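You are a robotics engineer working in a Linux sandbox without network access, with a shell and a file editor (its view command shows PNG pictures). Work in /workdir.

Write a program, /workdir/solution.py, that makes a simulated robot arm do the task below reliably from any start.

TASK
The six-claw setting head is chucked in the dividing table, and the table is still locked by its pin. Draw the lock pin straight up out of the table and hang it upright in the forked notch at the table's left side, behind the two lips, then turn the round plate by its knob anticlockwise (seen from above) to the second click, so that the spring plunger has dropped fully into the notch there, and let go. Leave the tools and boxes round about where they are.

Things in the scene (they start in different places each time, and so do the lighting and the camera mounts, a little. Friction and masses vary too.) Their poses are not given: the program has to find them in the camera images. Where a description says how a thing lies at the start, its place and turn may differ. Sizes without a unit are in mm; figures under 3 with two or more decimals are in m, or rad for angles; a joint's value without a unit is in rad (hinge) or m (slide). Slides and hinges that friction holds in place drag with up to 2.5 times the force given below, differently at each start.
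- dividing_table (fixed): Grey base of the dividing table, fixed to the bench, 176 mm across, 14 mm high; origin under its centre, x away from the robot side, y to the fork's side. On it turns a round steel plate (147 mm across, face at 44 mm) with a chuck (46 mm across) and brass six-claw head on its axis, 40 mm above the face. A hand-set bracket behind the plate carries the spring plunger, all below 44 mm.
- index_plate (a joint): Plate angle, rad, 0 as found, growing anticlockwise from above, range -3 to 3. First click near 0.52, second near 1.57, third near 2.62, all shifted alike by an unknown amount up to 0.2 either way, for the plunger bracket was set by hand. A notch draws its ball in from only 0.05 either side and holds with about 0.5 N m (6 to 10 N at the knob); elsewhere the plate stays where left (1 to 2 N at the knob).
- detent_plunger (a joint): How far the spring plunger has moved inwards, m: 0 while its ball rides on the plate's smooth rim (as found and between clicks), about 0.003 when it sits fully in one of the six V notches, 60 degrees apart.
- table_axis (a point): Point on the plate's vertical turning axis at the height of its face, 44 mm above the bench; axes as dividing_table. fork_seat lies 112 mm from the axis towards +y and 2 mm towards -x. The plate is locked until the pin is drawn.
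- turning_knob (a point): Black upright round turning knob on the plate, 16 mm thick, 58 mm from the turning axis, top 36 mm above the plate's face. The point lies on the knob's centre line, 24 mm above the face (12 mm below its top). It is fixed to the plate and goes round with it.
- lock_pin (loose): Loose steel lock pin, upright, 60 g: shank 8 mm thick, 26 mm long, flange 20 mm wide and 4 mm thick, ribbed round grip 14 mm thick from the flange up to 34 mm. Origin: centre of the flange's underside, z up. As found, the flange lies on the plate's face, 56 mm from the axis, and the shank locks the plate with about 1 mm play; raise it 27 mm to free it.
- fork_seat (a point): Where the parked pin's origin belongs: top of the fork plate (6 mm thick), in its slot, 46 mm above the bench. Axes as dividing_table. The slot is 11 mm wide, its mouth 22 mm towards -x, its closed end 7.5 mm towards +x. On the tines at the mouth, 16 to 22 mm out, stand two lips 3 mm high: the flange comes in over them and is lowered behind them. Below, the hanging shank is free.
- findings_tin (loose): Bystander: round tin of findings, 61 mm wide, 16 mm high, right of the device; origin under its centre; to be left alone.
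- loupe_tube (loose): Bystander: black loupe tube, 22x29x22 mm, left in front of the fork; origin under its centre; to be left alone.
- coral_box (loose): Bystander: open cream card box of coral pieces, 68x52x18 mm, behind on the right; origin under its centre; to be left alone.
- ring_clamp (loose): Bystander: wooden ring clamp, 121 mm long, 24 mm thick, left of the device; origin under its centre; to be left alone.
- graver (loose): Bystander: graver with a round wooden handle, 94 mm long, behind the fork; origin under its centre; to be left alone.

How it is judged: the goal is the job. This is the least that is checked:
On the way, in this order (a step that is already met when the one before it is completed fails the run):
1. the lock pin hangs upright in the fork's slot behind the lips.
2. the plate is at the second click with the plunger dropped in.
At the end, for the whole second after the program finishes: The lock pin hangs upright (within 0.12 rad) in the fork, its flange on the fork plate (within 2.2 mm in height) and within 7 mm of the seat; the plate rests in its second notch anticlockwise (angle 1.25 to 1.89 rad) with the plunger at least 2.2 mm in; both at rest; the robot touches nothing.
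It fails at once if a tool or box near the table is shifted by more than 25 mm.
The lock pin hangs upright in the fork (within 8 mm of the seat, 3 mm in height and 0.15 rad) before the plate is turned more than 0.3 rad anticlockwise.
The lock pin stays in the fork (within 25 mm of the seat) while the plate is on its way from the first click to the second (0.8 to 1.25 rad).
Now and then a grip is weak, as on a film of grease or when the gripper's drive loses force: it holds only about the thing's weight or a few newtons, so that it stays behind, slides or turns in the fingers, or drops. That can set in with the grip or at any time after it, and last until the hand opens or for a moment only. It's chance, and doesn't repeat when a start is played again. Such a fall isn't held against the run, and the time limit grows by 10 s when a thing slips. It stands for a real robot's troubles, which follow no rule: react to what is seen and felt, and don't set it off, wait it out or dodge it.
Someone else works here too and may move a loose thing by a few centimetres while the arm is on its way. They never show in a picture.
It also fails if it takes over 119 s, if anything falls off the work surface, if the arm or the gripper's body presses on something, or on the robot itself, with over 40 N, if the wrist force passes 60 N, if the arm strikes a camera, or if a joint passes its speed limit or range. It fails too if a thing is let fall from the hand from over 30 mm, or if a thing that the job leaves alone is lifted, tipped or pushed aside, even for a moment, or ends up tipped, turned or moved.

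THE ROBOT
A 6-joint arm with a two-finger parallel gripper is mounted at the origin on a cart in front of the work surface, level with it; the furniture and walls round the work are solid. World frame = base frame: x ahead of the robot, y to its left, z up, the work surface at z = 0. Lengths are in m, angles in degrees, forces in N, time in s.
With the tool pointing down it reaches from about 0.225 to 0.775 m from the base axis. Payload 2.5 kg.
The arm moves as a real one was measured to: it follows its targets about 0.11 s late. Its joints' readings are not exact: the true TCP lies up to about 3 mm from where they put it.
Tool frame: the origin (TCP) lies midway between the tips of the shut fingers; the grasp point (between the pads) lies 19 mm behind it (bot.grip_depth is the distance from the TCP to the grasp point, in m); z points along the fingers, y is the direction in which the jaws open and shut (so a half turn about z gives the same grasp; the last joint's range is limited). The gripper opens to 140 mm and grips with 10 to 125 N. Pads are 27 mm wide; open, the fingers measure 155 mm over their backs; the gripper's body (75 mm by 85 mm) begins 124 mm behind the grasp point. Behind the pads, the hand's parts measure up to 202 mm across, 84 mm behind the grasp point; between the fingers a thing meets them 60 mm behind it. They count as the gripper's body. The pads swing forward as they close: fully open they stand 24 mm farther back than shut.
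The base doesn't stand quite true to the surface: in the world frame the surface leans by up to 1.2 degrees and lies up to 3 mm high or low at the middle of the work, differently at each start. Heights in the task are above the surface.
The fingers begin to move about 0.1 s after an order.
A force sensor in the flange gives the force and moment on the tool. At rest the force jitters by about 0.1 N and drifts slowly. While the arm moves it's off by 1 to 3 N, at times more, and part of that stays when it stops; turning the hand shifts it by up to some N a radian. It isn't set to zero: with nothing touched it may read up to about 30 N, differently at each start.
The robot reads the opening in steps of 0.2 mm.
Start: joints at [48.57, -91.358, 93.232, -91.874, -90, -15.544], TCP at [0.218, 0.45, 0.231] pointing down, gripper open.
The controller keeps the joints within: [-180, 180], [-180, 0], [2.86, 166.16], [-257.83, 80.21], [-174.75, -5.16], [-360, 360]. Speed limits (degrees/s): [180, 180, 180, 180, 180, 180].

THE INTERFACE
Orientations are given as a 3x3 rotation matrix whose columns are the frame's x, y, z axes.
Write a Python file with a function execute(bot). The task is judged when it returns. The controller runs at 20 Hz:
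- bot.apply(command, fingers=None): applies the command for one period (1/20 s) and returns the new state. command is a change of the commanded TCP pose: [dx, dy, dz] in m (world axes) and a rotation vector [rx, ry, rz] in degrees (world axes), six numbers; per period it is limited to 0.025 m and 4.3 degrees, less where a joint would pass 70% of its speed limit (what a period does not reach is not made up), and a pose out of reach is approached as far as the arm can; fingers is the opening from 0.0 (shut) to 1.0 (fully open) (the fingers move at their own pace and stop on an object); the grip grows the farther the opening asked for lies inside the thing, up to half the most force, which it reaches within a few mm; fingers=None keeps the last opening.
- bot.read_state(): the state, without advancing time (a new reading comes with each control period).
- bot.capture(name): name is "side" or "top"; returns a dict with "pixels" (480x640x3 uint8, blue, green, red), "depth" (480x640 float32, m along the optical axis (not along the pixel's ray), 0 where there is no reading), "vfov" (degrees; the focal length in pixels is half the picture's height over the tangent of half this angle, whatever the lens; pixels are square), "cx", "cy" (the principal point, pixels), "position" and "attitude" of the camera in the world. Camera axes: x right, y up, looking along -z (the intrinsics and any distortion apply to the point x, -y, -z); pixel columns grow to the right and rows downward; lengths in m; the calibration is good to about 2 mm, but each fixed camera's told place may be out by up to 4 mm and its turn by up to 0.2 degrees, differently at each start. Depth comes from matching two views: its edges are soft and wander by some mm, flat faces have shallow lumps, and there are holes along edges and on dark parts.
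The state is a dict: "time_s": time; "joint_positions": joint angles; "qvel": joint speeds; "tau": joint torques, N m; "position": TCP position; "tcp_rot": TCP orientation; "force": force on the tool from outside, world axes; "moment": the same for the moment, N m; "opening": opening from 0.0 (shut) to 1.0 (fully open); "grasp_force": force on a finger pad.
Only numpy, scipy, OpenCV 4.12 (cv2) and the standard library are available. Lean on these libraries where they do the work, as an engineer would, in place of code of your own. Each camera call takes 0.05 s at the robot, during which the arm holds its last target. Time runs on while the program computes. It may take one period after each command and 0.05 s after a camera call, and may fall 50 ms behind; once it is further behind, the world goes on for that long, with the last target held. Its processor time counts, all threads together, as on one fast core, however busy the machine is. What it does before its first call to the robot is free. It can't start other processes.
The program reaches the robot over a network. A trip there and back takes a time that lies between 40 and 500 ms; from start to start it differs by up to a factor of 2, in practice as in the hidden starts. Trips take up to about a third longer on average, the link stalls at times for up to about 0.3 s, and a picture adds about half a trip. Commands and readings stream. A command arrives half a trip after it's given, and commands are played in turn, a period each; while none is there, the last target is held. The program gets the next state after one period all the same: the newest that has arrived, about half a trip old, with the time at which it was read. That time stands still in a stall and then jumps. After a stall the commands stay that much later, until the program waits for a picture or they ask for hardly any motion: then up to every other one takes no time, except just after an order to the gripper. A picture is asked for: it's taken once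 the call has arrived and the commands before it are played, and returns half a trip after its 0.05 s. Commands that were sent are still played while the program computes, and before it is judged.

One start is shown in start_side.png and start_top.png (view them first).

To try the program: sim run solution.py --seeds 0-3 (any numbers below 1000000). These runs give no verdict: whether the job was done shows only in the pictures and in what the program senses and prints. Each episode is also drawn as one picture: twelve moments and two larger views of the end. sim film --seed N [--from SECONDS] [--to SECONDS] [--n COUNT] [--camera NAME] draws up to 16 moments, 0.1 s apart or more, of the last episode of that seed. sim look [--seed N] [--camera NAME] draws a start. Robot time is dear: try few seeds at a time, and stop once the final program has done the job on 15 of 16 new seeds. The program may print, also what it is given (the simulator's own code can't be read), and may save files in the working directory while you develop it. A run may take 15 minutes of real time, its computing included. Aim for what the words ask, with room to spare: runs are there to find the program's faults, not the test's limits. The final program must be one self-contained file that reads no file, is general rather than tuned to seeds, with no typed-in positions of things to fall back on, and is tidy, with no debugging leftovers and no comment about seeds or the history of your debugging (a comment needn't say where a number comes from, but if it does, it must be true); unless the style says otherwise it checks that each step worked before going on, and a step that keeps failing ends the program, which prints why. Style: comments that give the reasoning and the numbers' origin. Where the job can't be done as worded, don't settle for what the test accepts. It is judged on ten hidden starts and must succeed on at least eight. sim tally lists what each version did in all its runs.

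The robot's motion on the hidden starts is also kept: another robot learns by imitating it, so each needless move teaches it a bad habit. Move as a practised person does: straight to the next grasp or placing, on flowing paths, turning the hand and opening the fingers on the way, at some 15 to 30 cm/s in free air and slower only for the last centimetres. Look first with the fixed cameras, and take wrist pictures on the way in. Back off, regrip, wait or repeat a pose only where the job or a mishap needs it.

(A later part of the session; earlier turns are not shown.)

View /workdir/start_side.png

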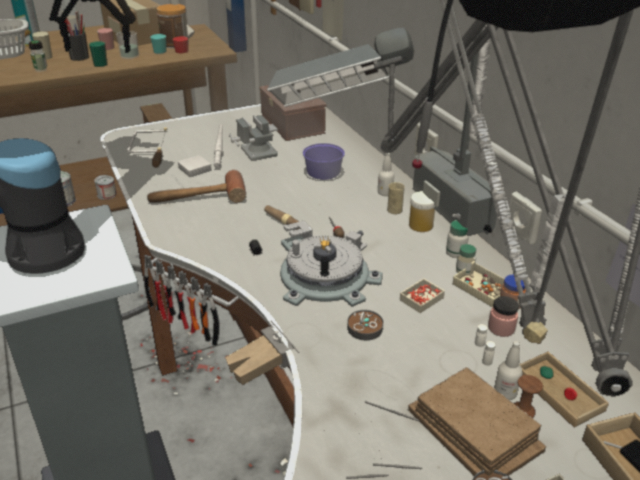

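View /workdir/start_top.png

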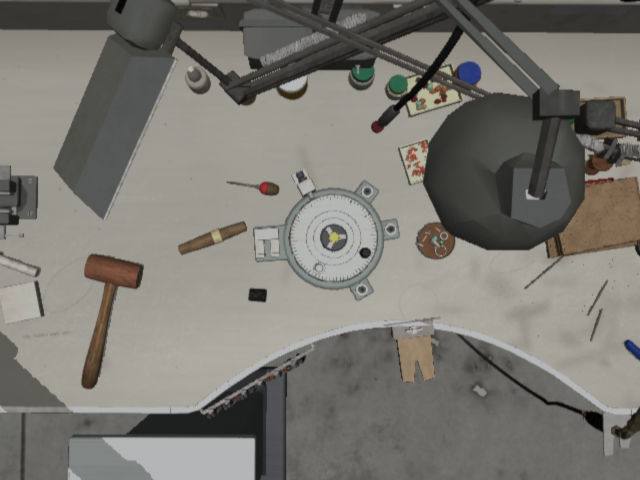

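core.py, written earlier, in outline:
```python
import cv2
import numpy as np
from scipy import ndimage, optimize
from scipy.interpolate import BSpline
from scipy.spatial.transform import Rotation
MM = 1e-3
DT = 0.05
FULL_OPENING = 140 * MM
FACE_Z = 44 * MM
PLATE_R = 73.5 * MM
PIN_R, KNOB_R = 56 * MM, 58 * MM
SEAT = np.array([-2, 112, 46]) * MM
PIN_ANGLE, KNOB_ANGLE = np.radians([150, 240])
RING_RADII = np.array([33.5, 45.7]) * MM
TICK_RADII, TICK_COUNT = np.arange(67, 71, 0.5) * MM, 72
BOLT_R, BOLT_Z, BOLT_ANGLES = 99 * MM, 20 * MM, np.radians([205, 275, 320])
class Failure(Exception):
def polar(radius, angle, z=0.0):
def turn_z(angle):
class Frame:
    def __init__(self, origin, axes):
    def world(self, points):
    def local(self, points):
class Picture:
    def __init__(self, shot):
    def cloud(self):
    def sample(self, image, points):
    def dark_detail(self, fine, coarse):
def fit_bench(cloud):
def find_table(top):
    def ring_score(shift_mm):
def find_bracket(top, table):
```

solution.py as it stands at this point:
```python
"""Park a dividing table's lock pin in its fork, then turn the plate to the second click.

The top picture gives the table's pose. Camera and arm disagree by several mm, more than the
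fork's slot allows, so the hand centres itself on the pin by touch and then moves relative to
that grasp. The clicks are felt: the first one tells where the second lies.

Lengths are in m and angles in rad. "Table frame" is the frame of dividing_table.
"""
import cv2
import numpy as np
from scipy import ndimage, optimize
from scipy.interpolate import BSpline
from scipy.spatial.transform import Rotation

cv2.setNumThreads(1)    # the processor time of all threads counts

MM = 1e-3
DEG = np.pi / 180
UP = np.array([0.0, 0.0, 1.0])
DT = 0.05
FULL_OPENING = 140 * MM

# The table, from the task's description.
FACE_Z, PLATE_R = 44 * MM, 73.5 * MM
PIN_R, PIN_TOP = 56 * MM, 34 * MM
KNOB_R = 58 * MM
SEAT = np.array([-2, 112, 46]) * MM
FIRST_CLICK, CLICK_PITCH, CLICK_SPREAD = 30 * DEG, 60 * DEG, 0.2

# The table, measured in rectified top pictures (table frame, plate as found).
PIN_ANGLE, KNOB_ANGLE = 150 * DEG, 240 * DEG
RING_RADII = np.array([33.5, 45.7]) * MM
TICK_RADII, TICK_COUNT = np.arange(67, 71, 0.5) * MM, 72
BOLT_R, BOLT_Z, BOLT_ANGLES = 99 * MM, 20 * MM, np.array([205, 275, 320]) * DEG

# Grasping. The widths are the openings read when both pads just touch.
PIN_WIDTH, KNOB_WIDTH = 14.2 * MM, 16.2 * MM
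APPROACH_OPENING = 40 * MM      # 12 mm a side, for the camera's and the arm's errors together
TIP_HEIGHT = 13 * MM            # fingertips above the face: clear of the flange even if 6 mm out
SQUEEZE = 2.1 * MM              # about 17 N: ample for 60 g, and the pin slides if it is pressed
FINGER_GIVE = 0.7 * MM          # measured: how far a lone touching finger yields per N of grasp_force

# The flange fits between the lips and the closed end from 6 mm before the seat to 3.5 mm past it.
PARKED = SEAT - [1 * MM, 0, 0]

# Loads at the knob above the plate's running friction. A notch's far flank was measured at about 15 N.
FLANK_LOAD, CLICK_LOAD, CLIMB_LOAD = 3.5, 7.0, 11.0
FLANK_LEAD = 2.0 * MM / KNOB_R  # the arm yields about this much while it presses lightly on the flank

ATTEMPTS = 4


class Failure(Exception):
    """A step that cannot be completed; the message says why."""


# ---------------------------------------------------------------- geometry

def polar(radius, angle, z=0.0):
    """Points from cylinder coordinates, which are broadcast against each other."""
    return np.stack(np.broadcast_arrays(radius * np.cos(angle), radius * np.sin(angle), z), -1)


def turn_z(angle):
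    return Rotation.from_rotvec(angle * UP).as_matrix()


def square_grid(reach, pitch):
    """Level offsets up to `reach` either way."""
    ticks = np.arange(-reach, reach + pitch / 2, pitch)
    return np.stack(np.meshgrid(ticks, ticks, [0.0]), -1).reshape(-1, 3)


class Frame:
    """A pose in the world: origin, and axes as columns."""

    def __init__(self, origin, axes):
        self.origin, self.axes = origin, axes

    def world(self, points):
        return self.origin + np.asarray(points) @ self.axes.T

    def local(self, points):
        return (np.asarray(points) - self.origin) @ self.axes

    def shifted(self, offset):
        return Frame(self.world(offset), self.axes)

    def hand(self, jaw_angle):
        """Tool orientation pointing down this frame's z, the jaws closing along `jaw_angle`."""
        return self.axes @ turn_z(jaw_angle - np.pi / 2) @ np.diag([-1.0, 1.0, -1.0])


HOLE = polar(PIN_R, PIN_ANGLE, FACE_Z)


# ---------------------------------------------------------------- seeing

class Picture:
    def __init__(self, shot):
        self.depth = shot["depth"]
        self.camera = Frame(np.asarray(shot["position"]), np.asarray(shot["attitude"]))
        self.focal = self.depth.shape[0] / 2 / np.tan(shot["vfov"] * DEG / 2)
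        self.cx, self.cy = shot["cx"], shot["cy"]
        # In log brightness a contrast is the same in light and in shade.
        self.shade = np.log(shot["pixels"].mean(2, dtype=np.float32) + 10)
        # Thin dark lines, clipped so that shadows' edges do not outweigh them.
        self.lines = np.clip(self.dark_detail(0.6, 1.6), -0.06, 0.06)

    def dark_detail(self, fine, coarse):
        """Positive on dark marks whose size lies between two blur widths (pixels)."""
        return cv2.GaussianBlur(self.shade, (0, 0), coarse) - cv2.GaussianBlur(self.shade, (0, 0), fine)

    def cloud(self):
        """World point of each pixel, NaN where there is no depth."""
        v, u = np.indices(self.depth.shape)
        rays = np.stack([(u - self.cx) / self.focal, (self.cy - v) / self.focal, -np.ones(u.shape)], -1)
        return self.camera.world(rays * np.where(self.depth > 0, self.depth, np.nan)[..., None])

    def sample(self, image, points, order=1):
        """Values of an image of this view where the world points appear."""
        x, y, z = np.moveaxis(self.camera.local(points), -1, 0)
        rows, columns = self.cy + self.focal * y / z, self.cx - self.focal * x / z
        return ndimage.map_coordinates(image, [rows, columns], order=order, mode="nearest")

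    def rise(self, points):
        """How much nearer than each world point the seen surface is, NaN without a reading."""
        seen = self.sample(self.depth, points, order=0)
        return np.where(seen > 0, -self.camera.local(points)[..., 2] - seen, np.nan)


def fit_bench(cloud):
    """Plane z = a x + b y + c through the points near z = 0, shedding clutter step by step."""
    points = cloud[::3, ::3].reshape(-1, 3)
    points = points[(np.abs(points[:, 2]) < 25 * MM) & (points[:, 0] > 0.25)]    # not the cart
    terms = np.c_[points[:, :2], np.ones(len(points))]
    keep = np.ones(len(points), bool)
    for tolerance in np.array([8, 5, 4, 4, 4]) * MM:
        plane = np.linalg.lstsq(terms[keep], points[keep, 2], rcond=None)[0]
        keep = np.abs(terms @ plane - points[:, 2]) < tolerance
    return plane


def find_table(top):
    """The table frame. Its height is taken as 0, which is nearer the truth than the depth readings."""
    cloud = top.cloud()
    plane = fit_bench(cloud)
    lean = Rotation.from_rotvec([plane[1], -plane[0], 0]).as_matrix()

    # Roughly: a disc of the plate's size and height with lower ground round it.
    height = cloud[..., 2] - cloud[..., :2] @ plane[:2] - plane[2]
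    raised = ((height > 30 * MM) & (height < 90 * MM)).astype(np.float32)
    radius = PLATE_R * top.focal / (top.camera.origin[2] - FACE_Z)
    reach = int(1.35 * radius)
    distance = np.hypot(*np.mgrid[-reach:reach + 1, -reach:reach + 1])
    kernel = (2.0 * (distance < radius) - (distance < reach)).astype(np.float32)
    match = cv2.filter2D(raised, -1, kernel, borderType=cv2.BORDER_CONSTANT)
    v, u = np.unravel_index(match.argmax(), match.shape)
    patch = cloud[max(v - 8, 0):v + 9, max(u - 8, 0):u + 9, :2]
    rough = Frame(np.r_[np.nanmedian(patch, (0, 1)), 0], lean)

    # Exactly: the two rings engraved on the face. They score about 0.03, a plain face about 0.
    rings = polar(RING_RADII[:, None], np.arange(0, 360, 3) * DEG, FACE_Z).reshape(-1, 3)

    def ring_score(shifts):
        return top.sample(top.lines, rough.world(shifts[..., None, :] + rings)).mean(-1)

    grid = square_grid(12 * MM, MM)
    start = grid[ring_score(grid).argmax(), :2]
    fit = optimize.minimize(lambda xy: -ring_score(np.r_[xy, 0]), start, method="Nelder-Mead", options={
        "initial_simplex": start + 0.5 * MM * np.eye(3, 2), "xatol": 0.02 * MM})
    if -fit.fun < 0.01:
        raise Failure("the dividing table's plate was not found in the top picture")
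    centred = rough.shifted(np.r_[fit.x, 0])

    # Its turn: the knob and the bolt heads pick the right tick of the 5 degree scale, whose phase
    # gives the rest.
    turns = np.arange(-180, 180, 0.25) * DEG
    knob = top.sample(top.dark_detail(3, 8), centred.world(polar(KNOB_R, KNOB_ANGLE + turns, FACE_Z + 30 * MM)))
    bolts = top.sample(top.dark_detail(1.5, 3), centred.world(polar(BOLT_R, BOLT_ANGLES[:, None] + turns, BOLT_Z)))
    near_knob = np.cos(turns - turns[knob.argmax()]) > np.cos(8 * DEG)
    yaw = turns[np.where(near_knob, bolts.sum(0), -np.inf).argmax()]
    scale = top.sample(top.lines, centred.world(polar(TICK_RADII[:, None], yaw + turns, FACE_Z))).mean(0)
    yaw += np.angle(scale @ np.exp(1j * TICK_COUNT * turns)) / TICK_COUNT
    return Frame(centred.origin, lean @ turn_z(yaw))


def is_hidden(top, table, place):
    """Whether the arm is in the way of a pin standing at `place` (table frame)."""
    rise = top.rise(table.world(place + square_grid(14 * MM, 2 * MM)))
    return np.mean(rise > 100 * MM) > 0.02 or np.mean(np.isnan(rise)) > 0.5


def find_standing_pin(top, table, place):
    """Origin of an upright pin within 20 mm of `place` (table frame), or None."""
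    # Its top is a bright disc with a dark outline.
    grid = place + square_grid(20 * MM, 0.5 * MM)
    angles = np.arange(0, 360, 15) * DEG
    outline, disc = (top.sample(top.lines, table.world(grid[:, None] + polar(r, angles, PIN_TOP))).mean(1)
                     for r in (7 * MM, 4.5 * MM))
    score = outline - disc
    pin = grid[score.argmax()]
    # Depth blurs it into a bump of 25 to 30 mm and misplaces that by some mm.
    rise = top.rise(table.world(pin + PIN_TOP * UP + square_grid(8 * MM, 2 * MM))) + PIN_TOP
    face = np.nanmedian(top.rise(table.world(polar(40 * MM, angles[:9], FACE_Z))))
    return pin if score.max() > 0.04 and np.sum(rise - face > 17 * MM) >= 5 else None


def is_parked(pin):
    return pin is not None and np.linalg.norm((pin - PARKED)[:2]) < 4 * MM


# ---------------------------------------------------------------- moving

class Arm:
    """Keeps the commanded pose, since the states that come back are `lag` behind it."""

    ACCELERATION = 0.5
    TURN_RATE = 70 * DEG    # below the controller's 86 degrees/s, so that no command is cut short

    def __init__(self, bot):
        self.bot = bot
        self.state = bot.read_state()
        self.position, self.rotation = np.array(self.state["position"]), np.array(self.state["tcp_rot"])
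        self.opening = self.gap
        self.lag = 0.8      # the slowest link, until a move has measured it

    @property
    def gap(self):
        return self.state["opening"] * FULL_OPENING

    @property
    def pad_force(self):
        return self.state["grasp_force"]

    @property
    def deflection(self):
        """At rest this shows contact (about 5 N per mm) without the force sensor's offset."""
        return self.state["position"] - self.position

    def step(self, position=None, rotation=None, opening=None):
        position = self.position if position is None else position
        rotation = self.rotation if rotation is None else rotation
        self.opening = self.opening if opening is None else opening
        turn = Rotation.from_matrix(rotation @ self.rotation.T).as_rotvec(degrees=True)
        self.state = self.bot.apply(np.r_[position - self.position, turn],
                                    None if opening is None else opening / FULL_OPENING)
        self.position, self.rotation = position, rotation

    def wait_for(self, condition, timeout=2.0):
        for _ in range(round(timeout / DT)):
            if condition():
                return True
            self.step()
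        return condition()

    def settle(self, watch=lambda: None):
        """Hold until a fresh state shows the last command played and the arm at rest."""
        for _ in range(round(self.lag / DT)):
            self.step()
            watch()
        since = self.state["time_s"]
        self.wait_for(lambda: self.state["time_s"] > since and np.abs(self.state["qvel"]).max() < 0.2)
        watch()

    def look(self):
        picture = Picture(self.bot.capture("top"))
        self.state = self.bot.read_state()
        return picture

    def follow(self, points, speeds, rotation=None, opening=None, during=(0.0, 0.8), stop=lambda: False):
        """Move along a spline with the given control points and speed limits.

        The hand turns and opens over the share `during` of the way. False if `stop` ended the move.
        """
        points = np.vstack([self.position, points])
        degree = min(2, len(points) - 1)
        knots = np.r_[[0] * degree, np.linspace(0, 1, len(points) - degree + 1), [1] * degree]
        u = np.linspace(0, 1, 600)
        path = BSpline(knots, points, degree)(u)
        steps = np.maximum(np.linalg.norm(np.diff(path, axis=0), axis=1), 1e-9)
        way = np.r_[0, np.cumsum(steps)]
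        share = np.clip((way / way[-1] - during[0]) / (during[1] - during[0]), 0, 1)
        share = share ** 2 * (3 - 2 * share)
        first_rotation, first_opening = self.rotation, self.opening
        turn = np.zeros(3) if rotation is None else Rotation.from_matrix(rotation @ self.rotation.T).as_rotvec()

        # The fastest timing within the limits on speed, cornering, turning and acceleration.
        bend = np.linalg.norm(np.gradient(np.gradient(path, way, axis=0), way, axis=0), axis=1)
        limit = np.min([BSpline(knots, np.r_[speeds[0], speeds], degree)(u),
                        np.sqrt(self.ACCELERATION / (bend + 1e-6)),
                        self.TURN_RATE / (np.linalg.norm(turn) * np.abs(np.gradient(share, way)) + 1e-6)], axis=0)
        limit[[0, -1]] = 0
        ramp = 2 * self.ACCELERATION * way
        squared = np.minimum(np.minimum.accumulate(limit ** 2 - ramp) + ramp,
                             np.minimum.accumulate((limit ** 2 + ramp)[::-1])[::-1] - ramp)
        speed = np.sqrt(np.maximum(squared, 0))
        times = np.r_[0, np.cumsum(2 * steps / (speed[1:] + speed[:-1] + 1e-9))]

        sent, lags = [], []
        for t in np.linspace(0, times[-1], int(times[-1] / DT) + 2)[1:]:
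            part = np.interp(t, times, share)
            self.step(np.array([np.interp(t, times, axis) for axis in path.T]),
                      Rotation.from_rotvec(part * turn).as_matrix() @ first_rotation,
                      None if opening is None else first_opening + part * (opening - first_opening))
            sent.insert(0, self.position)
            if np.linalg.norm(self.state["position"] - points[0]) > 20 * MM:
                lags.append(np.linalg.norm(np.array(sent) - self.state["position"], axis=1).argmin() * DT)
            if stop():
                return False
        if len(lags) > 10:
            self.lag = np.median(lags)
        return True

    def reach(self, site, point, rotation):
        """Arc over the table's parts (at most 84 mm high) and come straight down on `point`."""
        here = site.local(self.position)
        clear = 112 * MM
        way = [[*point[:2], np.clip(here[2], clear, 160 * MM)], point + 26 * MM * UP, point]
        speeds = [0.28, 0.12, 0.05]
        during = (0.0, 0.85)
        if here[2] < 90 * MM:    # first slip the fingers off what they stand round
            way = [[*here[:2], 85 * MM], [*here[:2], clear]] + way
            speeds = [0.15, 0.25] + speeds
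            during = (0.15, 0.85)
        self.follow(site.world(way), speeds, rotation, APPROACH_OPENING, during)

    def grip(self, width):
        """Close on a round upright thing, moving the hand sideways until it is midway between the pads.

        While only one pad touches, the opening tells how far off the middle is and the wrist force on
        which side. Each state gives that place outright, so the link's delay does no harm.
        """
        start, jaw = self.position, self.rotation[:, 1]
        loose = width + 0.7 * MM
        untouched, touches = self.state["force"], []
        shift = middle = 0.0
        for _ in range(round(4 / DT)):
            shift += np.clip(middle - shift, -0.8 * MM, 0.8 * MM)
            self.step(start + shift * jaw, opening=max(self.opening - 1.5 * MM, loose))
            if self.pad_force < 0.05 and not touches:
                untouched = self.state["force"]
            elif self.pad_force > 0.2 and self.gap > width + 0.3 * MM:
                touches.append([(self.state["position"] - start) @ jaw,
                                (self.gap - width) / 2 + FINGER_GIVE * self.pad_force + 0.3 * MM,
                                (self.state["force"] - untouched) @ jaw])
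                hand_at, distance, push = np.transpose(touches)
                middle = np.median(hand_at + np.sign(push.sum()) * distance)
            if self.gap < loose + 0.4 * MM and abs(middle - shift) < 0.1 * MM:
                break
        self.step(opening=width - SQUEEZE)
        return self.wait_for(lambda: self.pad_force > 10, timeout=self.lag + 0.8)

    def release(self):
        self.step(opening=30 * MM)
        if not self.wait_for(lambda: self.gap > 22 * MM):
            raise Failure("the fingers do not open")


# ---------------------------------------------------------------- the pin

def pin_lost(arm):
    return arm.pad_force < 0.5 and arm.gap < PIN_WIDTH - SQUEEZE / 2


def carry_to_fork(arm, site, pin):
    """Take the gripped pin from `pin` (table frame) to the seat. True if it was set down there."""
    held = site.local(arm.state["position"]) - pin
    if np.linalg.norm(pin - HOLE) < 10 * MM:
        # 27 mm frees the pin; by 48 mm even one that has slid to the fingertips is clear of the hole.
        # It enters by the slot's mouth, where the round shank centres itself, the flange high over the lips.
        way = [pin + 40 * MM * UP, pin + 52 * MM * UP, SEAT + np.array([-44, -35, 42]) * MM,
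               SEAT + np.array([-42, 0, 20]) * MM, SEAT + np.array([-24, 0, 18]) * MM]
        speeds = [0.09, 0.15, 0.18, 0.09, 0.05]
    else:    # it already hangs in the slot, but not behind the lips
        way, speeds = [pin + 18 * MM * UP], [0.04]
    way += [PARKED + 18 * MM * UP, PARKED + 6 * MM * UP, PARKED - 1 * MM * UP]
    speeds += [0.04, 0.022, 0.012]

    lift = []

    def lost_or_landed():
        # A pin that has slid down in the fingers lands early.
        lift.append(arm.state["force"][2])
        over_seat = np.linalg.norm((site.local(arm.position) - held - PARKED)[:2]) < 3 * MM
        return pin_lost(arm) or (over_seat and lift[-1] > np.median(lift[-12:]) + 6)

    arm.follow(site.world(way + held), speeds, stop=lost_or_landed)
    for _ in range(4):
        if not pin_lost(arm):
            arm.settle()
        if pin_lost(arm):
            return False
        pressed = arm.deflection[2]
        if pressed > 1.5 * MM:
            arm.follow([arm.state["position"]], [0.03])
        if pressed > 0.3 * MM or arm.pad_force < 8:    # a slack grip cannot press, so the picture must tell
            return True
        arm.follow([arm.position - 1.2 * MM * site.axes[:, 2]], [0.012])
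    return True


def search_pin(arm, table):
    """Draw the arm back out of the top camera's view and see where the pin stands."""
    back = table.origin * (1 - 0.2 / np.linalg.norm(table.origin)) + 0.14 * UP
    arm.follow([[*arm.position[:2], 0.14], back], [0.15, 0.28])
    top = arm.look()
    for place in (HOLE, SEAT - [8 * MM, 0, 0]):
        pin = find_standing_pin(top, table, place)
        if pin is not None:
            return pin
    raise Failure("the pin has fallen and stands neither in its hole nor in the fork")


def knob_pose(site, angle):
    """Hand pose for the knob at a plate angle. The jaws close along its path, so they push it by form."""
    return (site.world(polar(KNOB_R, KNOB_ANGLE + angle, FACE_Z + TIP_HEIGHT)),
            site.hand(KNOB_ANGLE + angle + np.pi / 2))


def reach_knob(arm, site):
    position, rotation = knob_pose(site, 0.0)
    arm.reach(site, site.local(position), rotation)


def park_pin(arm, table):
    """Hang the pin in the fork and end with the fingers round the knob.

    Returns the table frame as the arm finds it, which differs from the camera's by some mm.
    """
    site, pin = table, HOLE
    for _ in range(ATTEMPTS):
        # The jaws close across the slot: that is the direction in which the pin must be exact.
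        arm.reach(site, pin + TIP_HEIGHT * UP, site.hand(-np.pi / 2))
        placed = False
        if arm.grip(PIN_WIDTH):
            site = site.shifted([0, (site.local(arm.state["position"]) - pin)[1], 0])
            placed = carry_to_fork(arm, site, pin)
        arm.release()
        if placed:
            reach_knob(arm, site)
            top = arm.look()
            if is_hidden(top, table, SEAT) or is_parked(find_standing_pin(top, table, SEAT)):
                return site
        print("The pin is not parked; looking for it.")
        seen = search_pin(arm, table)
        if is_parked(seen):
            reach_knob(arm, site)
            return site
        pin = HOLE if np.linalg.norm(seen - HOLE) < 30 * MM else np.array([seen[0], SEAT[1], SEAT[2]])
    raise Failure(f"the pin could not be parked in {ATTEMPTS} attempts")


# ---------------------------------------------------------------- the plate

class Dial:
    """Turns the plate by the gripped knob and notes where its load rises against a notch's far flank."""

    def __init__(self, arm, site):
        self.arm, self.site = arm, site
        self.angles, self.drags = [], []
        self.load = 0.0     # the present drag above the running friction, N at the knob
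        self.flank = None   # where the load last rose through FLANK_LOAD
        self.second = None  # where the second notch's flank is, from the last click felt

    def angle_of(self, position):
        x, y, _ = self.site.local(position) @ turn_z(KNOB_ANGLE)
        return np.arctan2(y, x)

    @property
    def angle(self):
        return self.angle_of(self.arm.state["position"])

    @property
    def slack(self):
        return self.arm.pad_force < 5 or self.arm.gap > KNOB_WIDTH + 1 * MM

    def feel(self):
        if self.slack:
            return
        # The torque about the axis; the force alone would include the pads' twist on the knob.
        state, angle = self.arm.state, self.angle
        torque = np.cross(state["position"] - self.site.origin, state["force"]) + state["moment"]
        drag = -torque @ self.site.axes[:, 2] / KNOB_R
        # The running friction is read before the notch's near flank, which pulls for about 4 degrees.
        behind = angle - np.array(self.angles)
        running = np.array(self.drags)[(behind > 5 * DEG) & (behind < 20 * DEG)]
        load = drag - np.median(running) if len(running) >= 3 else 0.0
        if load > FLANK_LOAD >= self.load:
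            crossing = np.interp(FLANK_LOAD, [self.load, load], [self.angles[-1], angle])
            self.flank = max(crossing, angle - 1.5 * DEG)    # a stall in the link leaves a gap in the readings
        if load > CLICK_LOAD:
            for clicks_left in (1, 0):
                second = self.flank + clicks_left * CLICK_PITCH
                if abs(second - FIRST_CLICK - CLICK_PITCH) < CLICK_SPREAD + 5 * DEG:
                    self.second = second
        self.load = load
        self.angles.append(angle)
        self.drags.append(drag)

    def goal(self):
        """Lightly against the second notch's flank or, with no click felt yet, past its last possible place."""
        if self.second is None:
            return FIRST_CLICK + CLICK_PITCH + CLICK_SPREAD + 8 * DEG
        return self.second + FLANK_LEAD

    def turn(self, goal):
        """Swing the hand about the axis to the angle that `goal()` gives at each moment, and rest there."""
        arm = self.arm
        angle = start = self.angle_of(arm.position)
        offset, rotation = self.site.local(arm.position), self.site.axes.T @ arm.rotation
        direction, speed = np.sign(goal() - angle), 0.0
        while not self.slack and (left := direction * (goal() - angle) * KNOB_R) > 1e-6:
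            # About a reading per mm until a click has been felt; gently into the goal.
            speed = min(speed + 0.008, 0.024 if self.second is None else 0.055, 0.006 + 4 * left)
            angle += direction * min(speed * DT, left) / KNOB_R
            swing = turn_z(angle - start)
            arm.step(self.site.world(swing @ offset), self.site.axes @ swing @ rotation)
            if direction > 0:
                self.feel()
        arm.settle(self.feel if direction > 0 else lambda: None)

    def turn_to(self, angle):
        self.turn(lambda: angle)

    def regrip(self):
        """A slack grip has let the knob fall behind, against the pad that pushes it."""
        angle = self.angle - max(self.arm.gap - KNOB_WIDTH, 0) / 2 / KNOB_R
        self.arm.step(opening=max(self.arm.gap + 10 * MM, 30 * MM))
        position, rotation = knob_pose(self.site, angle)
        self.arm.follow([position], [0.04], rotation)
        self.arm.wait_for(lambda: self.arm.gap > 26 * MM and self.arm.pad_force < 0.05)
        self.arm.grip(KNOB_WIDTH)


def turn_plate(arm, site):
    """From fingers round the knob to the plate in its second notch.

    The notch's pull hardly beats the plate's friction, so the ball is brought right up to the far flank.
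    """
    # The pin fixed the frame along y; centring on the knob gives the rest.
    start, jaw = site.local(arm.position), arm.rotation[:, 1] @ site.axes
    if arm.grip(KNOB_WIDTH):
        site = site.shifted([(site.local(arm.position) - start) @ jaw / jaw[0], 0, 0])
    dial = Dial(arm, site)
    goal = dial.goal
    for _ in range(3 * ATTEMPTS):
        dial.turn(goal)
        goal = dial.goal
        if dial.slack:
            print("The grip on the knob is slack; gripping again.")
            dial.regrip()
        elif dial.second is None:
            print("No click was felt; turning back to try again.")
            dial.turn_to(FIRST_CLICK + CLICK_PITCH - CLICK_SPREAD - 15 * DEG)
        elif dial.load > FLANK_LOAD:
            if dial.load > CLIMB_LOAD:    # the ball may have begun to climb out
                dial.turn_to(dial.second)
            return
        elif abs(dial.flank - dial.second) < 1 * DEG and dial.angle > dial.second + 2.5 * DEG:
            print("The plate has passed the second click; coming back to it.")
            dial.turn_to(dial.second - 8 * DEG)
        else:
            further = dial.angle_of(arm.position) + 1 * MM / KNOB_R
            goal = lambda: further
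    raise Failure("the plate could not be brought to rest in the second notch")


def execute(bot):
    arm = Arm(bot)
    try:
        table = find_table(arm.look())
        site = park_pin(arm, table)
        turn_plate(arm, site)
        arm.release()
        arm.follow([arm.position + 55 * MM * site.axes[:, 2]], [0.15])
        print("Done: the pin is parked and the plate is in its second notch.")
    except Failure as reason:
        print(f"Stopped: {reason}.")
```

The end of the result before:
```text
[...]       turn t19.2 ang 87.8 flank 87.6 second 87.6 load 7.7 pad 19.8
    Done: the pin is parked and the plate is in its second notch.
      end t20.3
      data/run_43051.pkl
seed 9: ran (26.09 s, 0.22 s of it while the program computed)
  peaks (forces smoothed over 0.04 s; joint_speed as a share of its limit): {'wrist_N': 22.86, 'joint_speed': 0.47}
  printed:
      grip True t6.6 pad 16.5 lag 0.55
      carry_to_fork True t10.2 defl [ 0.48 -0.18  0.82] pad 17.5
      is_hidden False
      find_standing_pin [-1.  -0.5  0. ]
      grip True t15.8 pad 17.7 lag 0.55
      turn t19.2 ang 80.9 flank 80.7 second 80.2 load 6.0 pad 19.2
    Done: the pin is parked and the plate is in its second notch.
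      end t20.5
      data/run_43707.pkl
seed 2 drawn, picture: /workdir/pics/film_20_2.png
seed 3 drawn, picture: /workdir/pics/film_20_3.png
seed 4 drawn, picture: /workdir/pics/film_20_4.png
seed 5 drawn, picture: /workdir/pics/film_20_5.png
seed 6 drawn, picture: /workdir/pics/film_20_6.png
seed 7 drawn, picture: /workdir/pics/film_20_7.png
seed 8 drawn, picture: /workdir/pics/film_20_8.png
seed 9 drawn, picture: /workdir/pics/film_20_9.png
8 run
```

```bash
cd /workdir; cat > chk.py <<'E'
from solution import *
import core,pickle,glob,io,contextlib,sys
rows=[];r2=[]
for f in sorted(glob.glob('data/run_*')):
    log,pics=pickle.load(open(f,'rb'));A=Picture(pics[0][2]);T=find_table(A);B=Picture([p for p in pics if p[0]=='top'][-1][2])
    with contextlib.redirect_stdout(io.StringIO()): br=core.find_bracket(A,T)
    t=np.arange(-180,180,.25)*DEG
    k=t[B.sample(B.dark_detail(3,8),T.world(polar(KNOB_R,KNOB_ANGLE+t,FACE_Z+.03))).argmax()]
    sc=B.sample(B.lines,T.world(polar(TICK_RADII[:,None],k+t,FACE_Z))).mean(0);k+=np.angle(sc@np.exp(72j*t))/72
    r,s=np.meshgrid(np.arange(135,65,-.2)*MM,np.arange(18,-18,-.2)*MM,indexing='ij');W=T.world(polar(r,br,.036)+polar(s,br+np.pi/2))
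    a,b=[P.sample(P.shade,W,3) for P in(A,B)]
    pa,pb=[np.gradient(x[10:95,70:110].mean(1)) for x in(a,b)]
    ea,eb=pa.argmin(),pb.argmin()
    pin=find_standing_pin(B,T,SEAT)
    print(f,'plate %.2f bracket %.1f diff %.2f  plunger %.1f mm'%(k/DEG,br/DEG,(k-br)/DEG-70,(eb-ea)*.2),'pin',None if pin is None else ((pin-SEAT)/MM).round(1))
    im=np.clip(np.exp(np.vstack([a,b]))*1.2,0,255).astype('u1');im[::25,::4]=255;rows.append(im)
cv2.imwrite('pics/x.png',np.hstack(rows[:10]))
E
python3 chk.py
```

View /workdir/pics/x.png

View /workdir/pics/film_20_6.png

```text
data/run_41851.pkl plate 80.85 bracket 11.1 diff -0.25  plunger 2.8 mm pin [-0.5 -1.   0. ]
data/run_42240.pkl plate 79.81 bracket 9.9 diff -0.09  plunger 2.8 mm pin [-0.5  0.   0. ]
data/run_42588.pkl plate 92.38 bracket 21.8 diff 0.58  plunger 3.2 mm pin [-0.5 -0.5  0. ]
data/run_43051.pkl plate 87.08 bracket 16.8 diff 0.28  plunger 3.2 mm pin [-0.5 -1.5  0. ]
data/run_43523.pkl plate 85.51 bracket 15.4 diff 0.11  plunger 3.0 mm pin [-1.  -0.5  0. ]
data/run_43707.pkl plate 80.07 bracket 9.9 diff 0.17  plunger 2.6 mm pin [-1.  -0.5  0. ]
data/run_45061.pkl plate 101.30 bracket 31.6 diff -0.30  plunger 2.8 mm pin [-1.5 -1.5  0. ]
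data/run_46428.pkl plate 92.54 bracket 22.3 diff 0.24  plunger 3.0 mm pin [ 0. -1.  0.]
```

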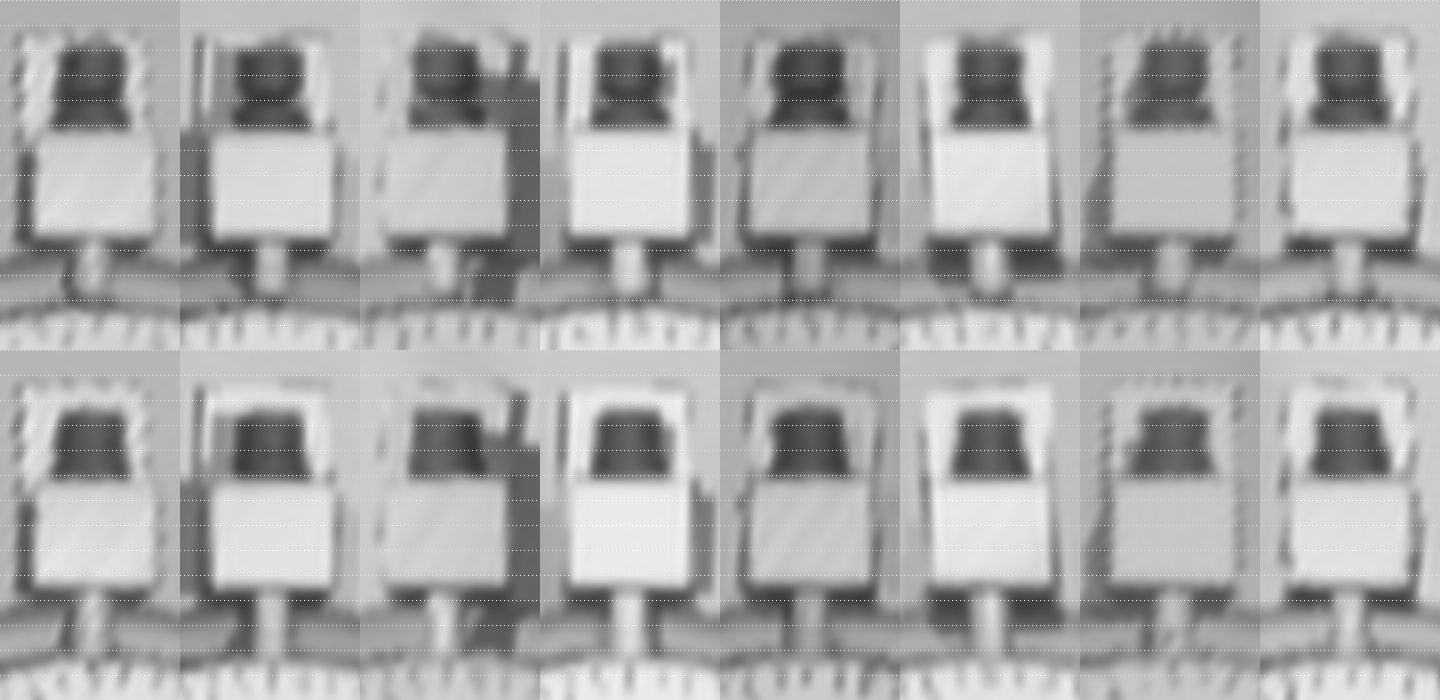

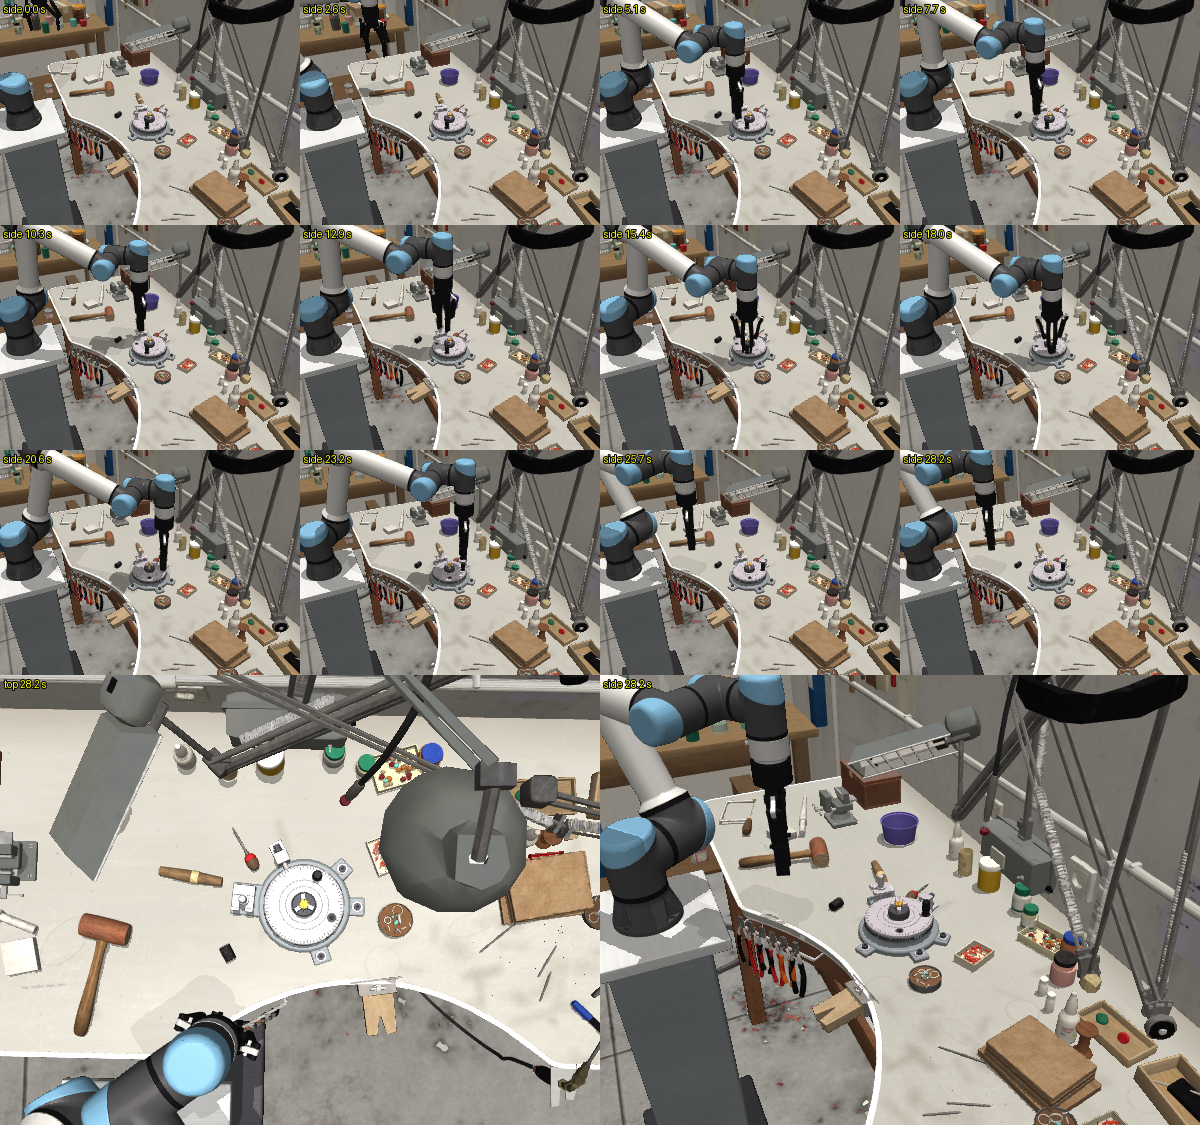

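```bash
cd /workdir; python3 - <<'E'
s=open('solution.py').read()
s=s.replace("""        self.angles, self.drags = [], []
""","""        self.drags = {}     # the drag at each whole degree, so that a rest does not outweigh the way
        self.felt_at = 0.0  # the angle of the last reading
""")
s=s.replace("""        behind = angle - np.array(self.angles)
        running = np.array(self.drags)[(behind > 5 * DEG) & (behind < 20 * DEG)]
""","""        degree = round(angle / DEG)
        running = [self.drags[d] for d in range(degree - 20, degree - 4) if d in self.drags]
""")
s=s.replace("[self.angles[-1], angle]","[self.felt_at, angle]")
s=s.replace("""        self.load = load
        self.angles.append(angle)
        self.drags.append(drag)
""","""        self.load, self.felt_at, self.drags[degree] = load, angle, drag
""")
s=s.replace("self.lag = 0.8      # the slowest link, until a move has measured it","self.lag = 0.3      # raised to what the moves measure")
s=s.replace("self.lag = np.median(lags)","self.lag = max(self.lag, np.median(lags))")
open('solution.py','w').write(s)
E
cat > fault.py <<'E'

_apply = _Spy.apply
def _faulty(s, c, fingers=None):
    if not hasattr(s, 'T'):
        s.T = find_table(Picture(s.pics[0][2])); s.p = s.b.read_state()['position'].copy(); s.f = 1; s.n = None; s.held = 0
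    s.p = s.p + c[:3]
    if fingers is not None: s.f = fingers
    q = s.T.local(s.p) / MM; shut = s.f * 140 < 14.5
    if s.n is None and shut and TRIG(q): s.n = 0; print('  FAULT at', q.round())
    if s.n is not None and s.n <= STEPS:
        if not shut: s.n = 9999
        else: fingers = OPEN / 140 if s.n < STEPS else s.f; s.n += 1
    return _apply(s, c, fingers)
_Spy.apply = _faulty
E
mk(){ (cat solution.py wrap.py fault.py; echo "TRIG=lambda q:$2; STEPS=$3; OPEN=$4") > f_$1.py; }
mk stay "q[2]>60 and q[1]>0" 10 16
mk slide "q[1]>50" 1 14.3
mk drop1 "q[1]>40" 6 17
mk drop2 "q[1]>95" 6 17
mk fork "q[1]>95 and q[0]>-20" 6 17
mk knob "q[1]<-30 and q[0]>-8" 999 24
rm data/run_*
i=10; for n in stay slide drop1 drop2 fork knob; do echo == $n; sim run f_$n.py --seeds $i; i=$((i+1)); done
```

```text
== stay
seed 10: ran (35.47 s, 0.38 s of it while the program computed)
  peaks (forces smoothed over 0.04 s; joint_speed as a share of its limit): {'wrist_N': 25.06, 'joint_speed': 0.47}
  printed:
      grip True t6.9 pad 16.4 lag 0.65
      FAULT at [-48.  26.  63.]
      carry_to_fork False t8.2 defl [ -3.88 -71.02  17.31] pad 0.0
    The pin is not parked; looking for it.
      find_standing_pin [-0.5  1.   0. ]
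      grip True t14.8 pad 16.9 lag 0.65
      carry_to_fork True t18.4 defl [ 0.4  -0.12  0.62] pad 17.7
      is_hidden False
      find_standing_pin [-0.5  0.   0. ]
      grip True t24.3 pad 19.1 lag 0.65
      turn t28.3 ang 90.6 flank 90.5 second 89.8 load 4.8 pad 20.3
    Done: the pin is parked and the plate is in its second notch.
      end t29.6
      data/run_45352.pkl
seed 10 drawn, picture: /workdir/pics/film_21_10.png
1 run
== slide
seed 11: ran (25.08 s, 0.44 s of it while the program computed)
  peaks (forces smoothed over 0.04 s; joint_speed as a share of its limit): {'wrist_N': 38.61, 'joint_speed': 0.46}
  printed:
      grip True t6.4 pad 14.2 lag 0.35
      FAULT at [-47.  51. 105.]
      carry_to_fork True t10.0 defl [-0.   -0.   -0.01] pad 18.1
      is_hidden False
      find_standing_pin [ 0.5 -2.   0. ]
      grip True t14.9 pad 15.8 lag 0.35
      turn t18.2 ang 84.1 flank 49.2 second 83.6 load 2.3 pad 17.7
      turn t18.9 ang 84.5 flank 84.1 second 83.6 load 6.4 pad 18.0
    Done: the pin is parked and the plate is in its second notch.
      end t20.0
      data/run_41318.pkl
seed 11 drawn, picture: /workdir/pics/film_22_11.png
1 run
== drop1
seed 12: ran (14.92 s, 0.48 s of it while the program computed)
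  peaks (forces smoothed over 0.04 s; joint_speed as a share of its limit): {'wrist_N': 6.18, 'joint_speed': 0.27}
  printed:
      grip True t6.4 pad 16.1 lag 0.45
      FAULT at [-47.  47. 105.]
      carry_to_fork False t8.1 defl [-22.29 -15.69  11.44] pad 0.0
    The pin is not parked; looking for it.
      find_standing_pin None
      find_standing_pin None
    Stopped: the pin has fallen and stands neither in its hole nor in the fork.
      end t10.7
      data/run_40901.pkl
seed 12 drawn, picture: /workdir/pics/film_23_12.png
1 run
== drop2
seed 13: ran (15.39 s, 0.32 s of it while the program computed)
  peaks (forces smoothed over 0.04 s; joint_speed as a share of its limit): {'wrist_N': 1.28, 'joint_speed': 0.25}
  printed:
      grip True t6.6 pad 12.8 lag 0.40
      FAULT at [-44.  99.  87.]
      carry_to_fork False t8.7 defl [-24.86  -0.08   2.71] pad 0.0
    The pin is not parked; looking for it.
      find_standing_pin None
      find_standing_pin None
    Stopped: the pin has fallen and stands neither in its hole nor in the fork.
      end t11.4
      data/run_46176.pkl
seed 13 drawn, picture: /workdir/pics/film_24_13.png
1 run
== fork
seed 14: ran (16.68 s, 0.45 s of it while the program computed)
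  peaks (forces smoothed over 0.04 s; joint_speed as a share of its limit): {'wrist_N': 8.58, 'joint_speed': 0.27}
  printed:
      grip True t7.0 pad 15.8 lag 0.55
      FAULT at [-20. 107.  77.]
      carry_to_fork False t9.6 defl [-3.99 -0.04 13.5 ] pad 0.0
    The pin is not parked; looking for it.
      find_standing_pin None
      find_standing_pin None
    Stopped: the pin has fallen and stands neither in its hole nor in the fork.
      end t12.3
      data/run_40920.pkl
seed 14 drawn, picture: /workdir/pics/film_25_14.png
1 run
== knob
seed 15: ran (28.86 s, 0.42 s of it while the program computed)
  peaks (forces smoothed over 0.04 s; joint_speed as a share of its limit): {'wrist_N': 22.08, 'joint_speed': 0.47}
  printed:
      grip True t6.4 pad 12.2 lag 0.50
      carry_to_fork True t9.9 defl [ 0.53 -0.1   0.84] pad 16.8
      is_hidden False
      find_standing_pin [-1.  -0.5  0. ]
      grip True t15.3 pad 13.7 lag 0.50
      FAULT at [ -7. -60.  57.]
      turn t17.4 ang 30.3 flank None second None load 0.7 pad 3.0
    The grip on the knob is slack; gripping again.
      grip True t19.4 pad 14.0 lag 0.50
      turn t22.1 ang 92.2 flank 92.0 second 92.0 load 8.5 pad 18.7
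    Done: the pin is parked and the plate is in its second notch.
      end t23.4
      data/run_41936.pkl
seed 15 drawn, picture: /workdir/pics/film_26_15.png
1 run
```

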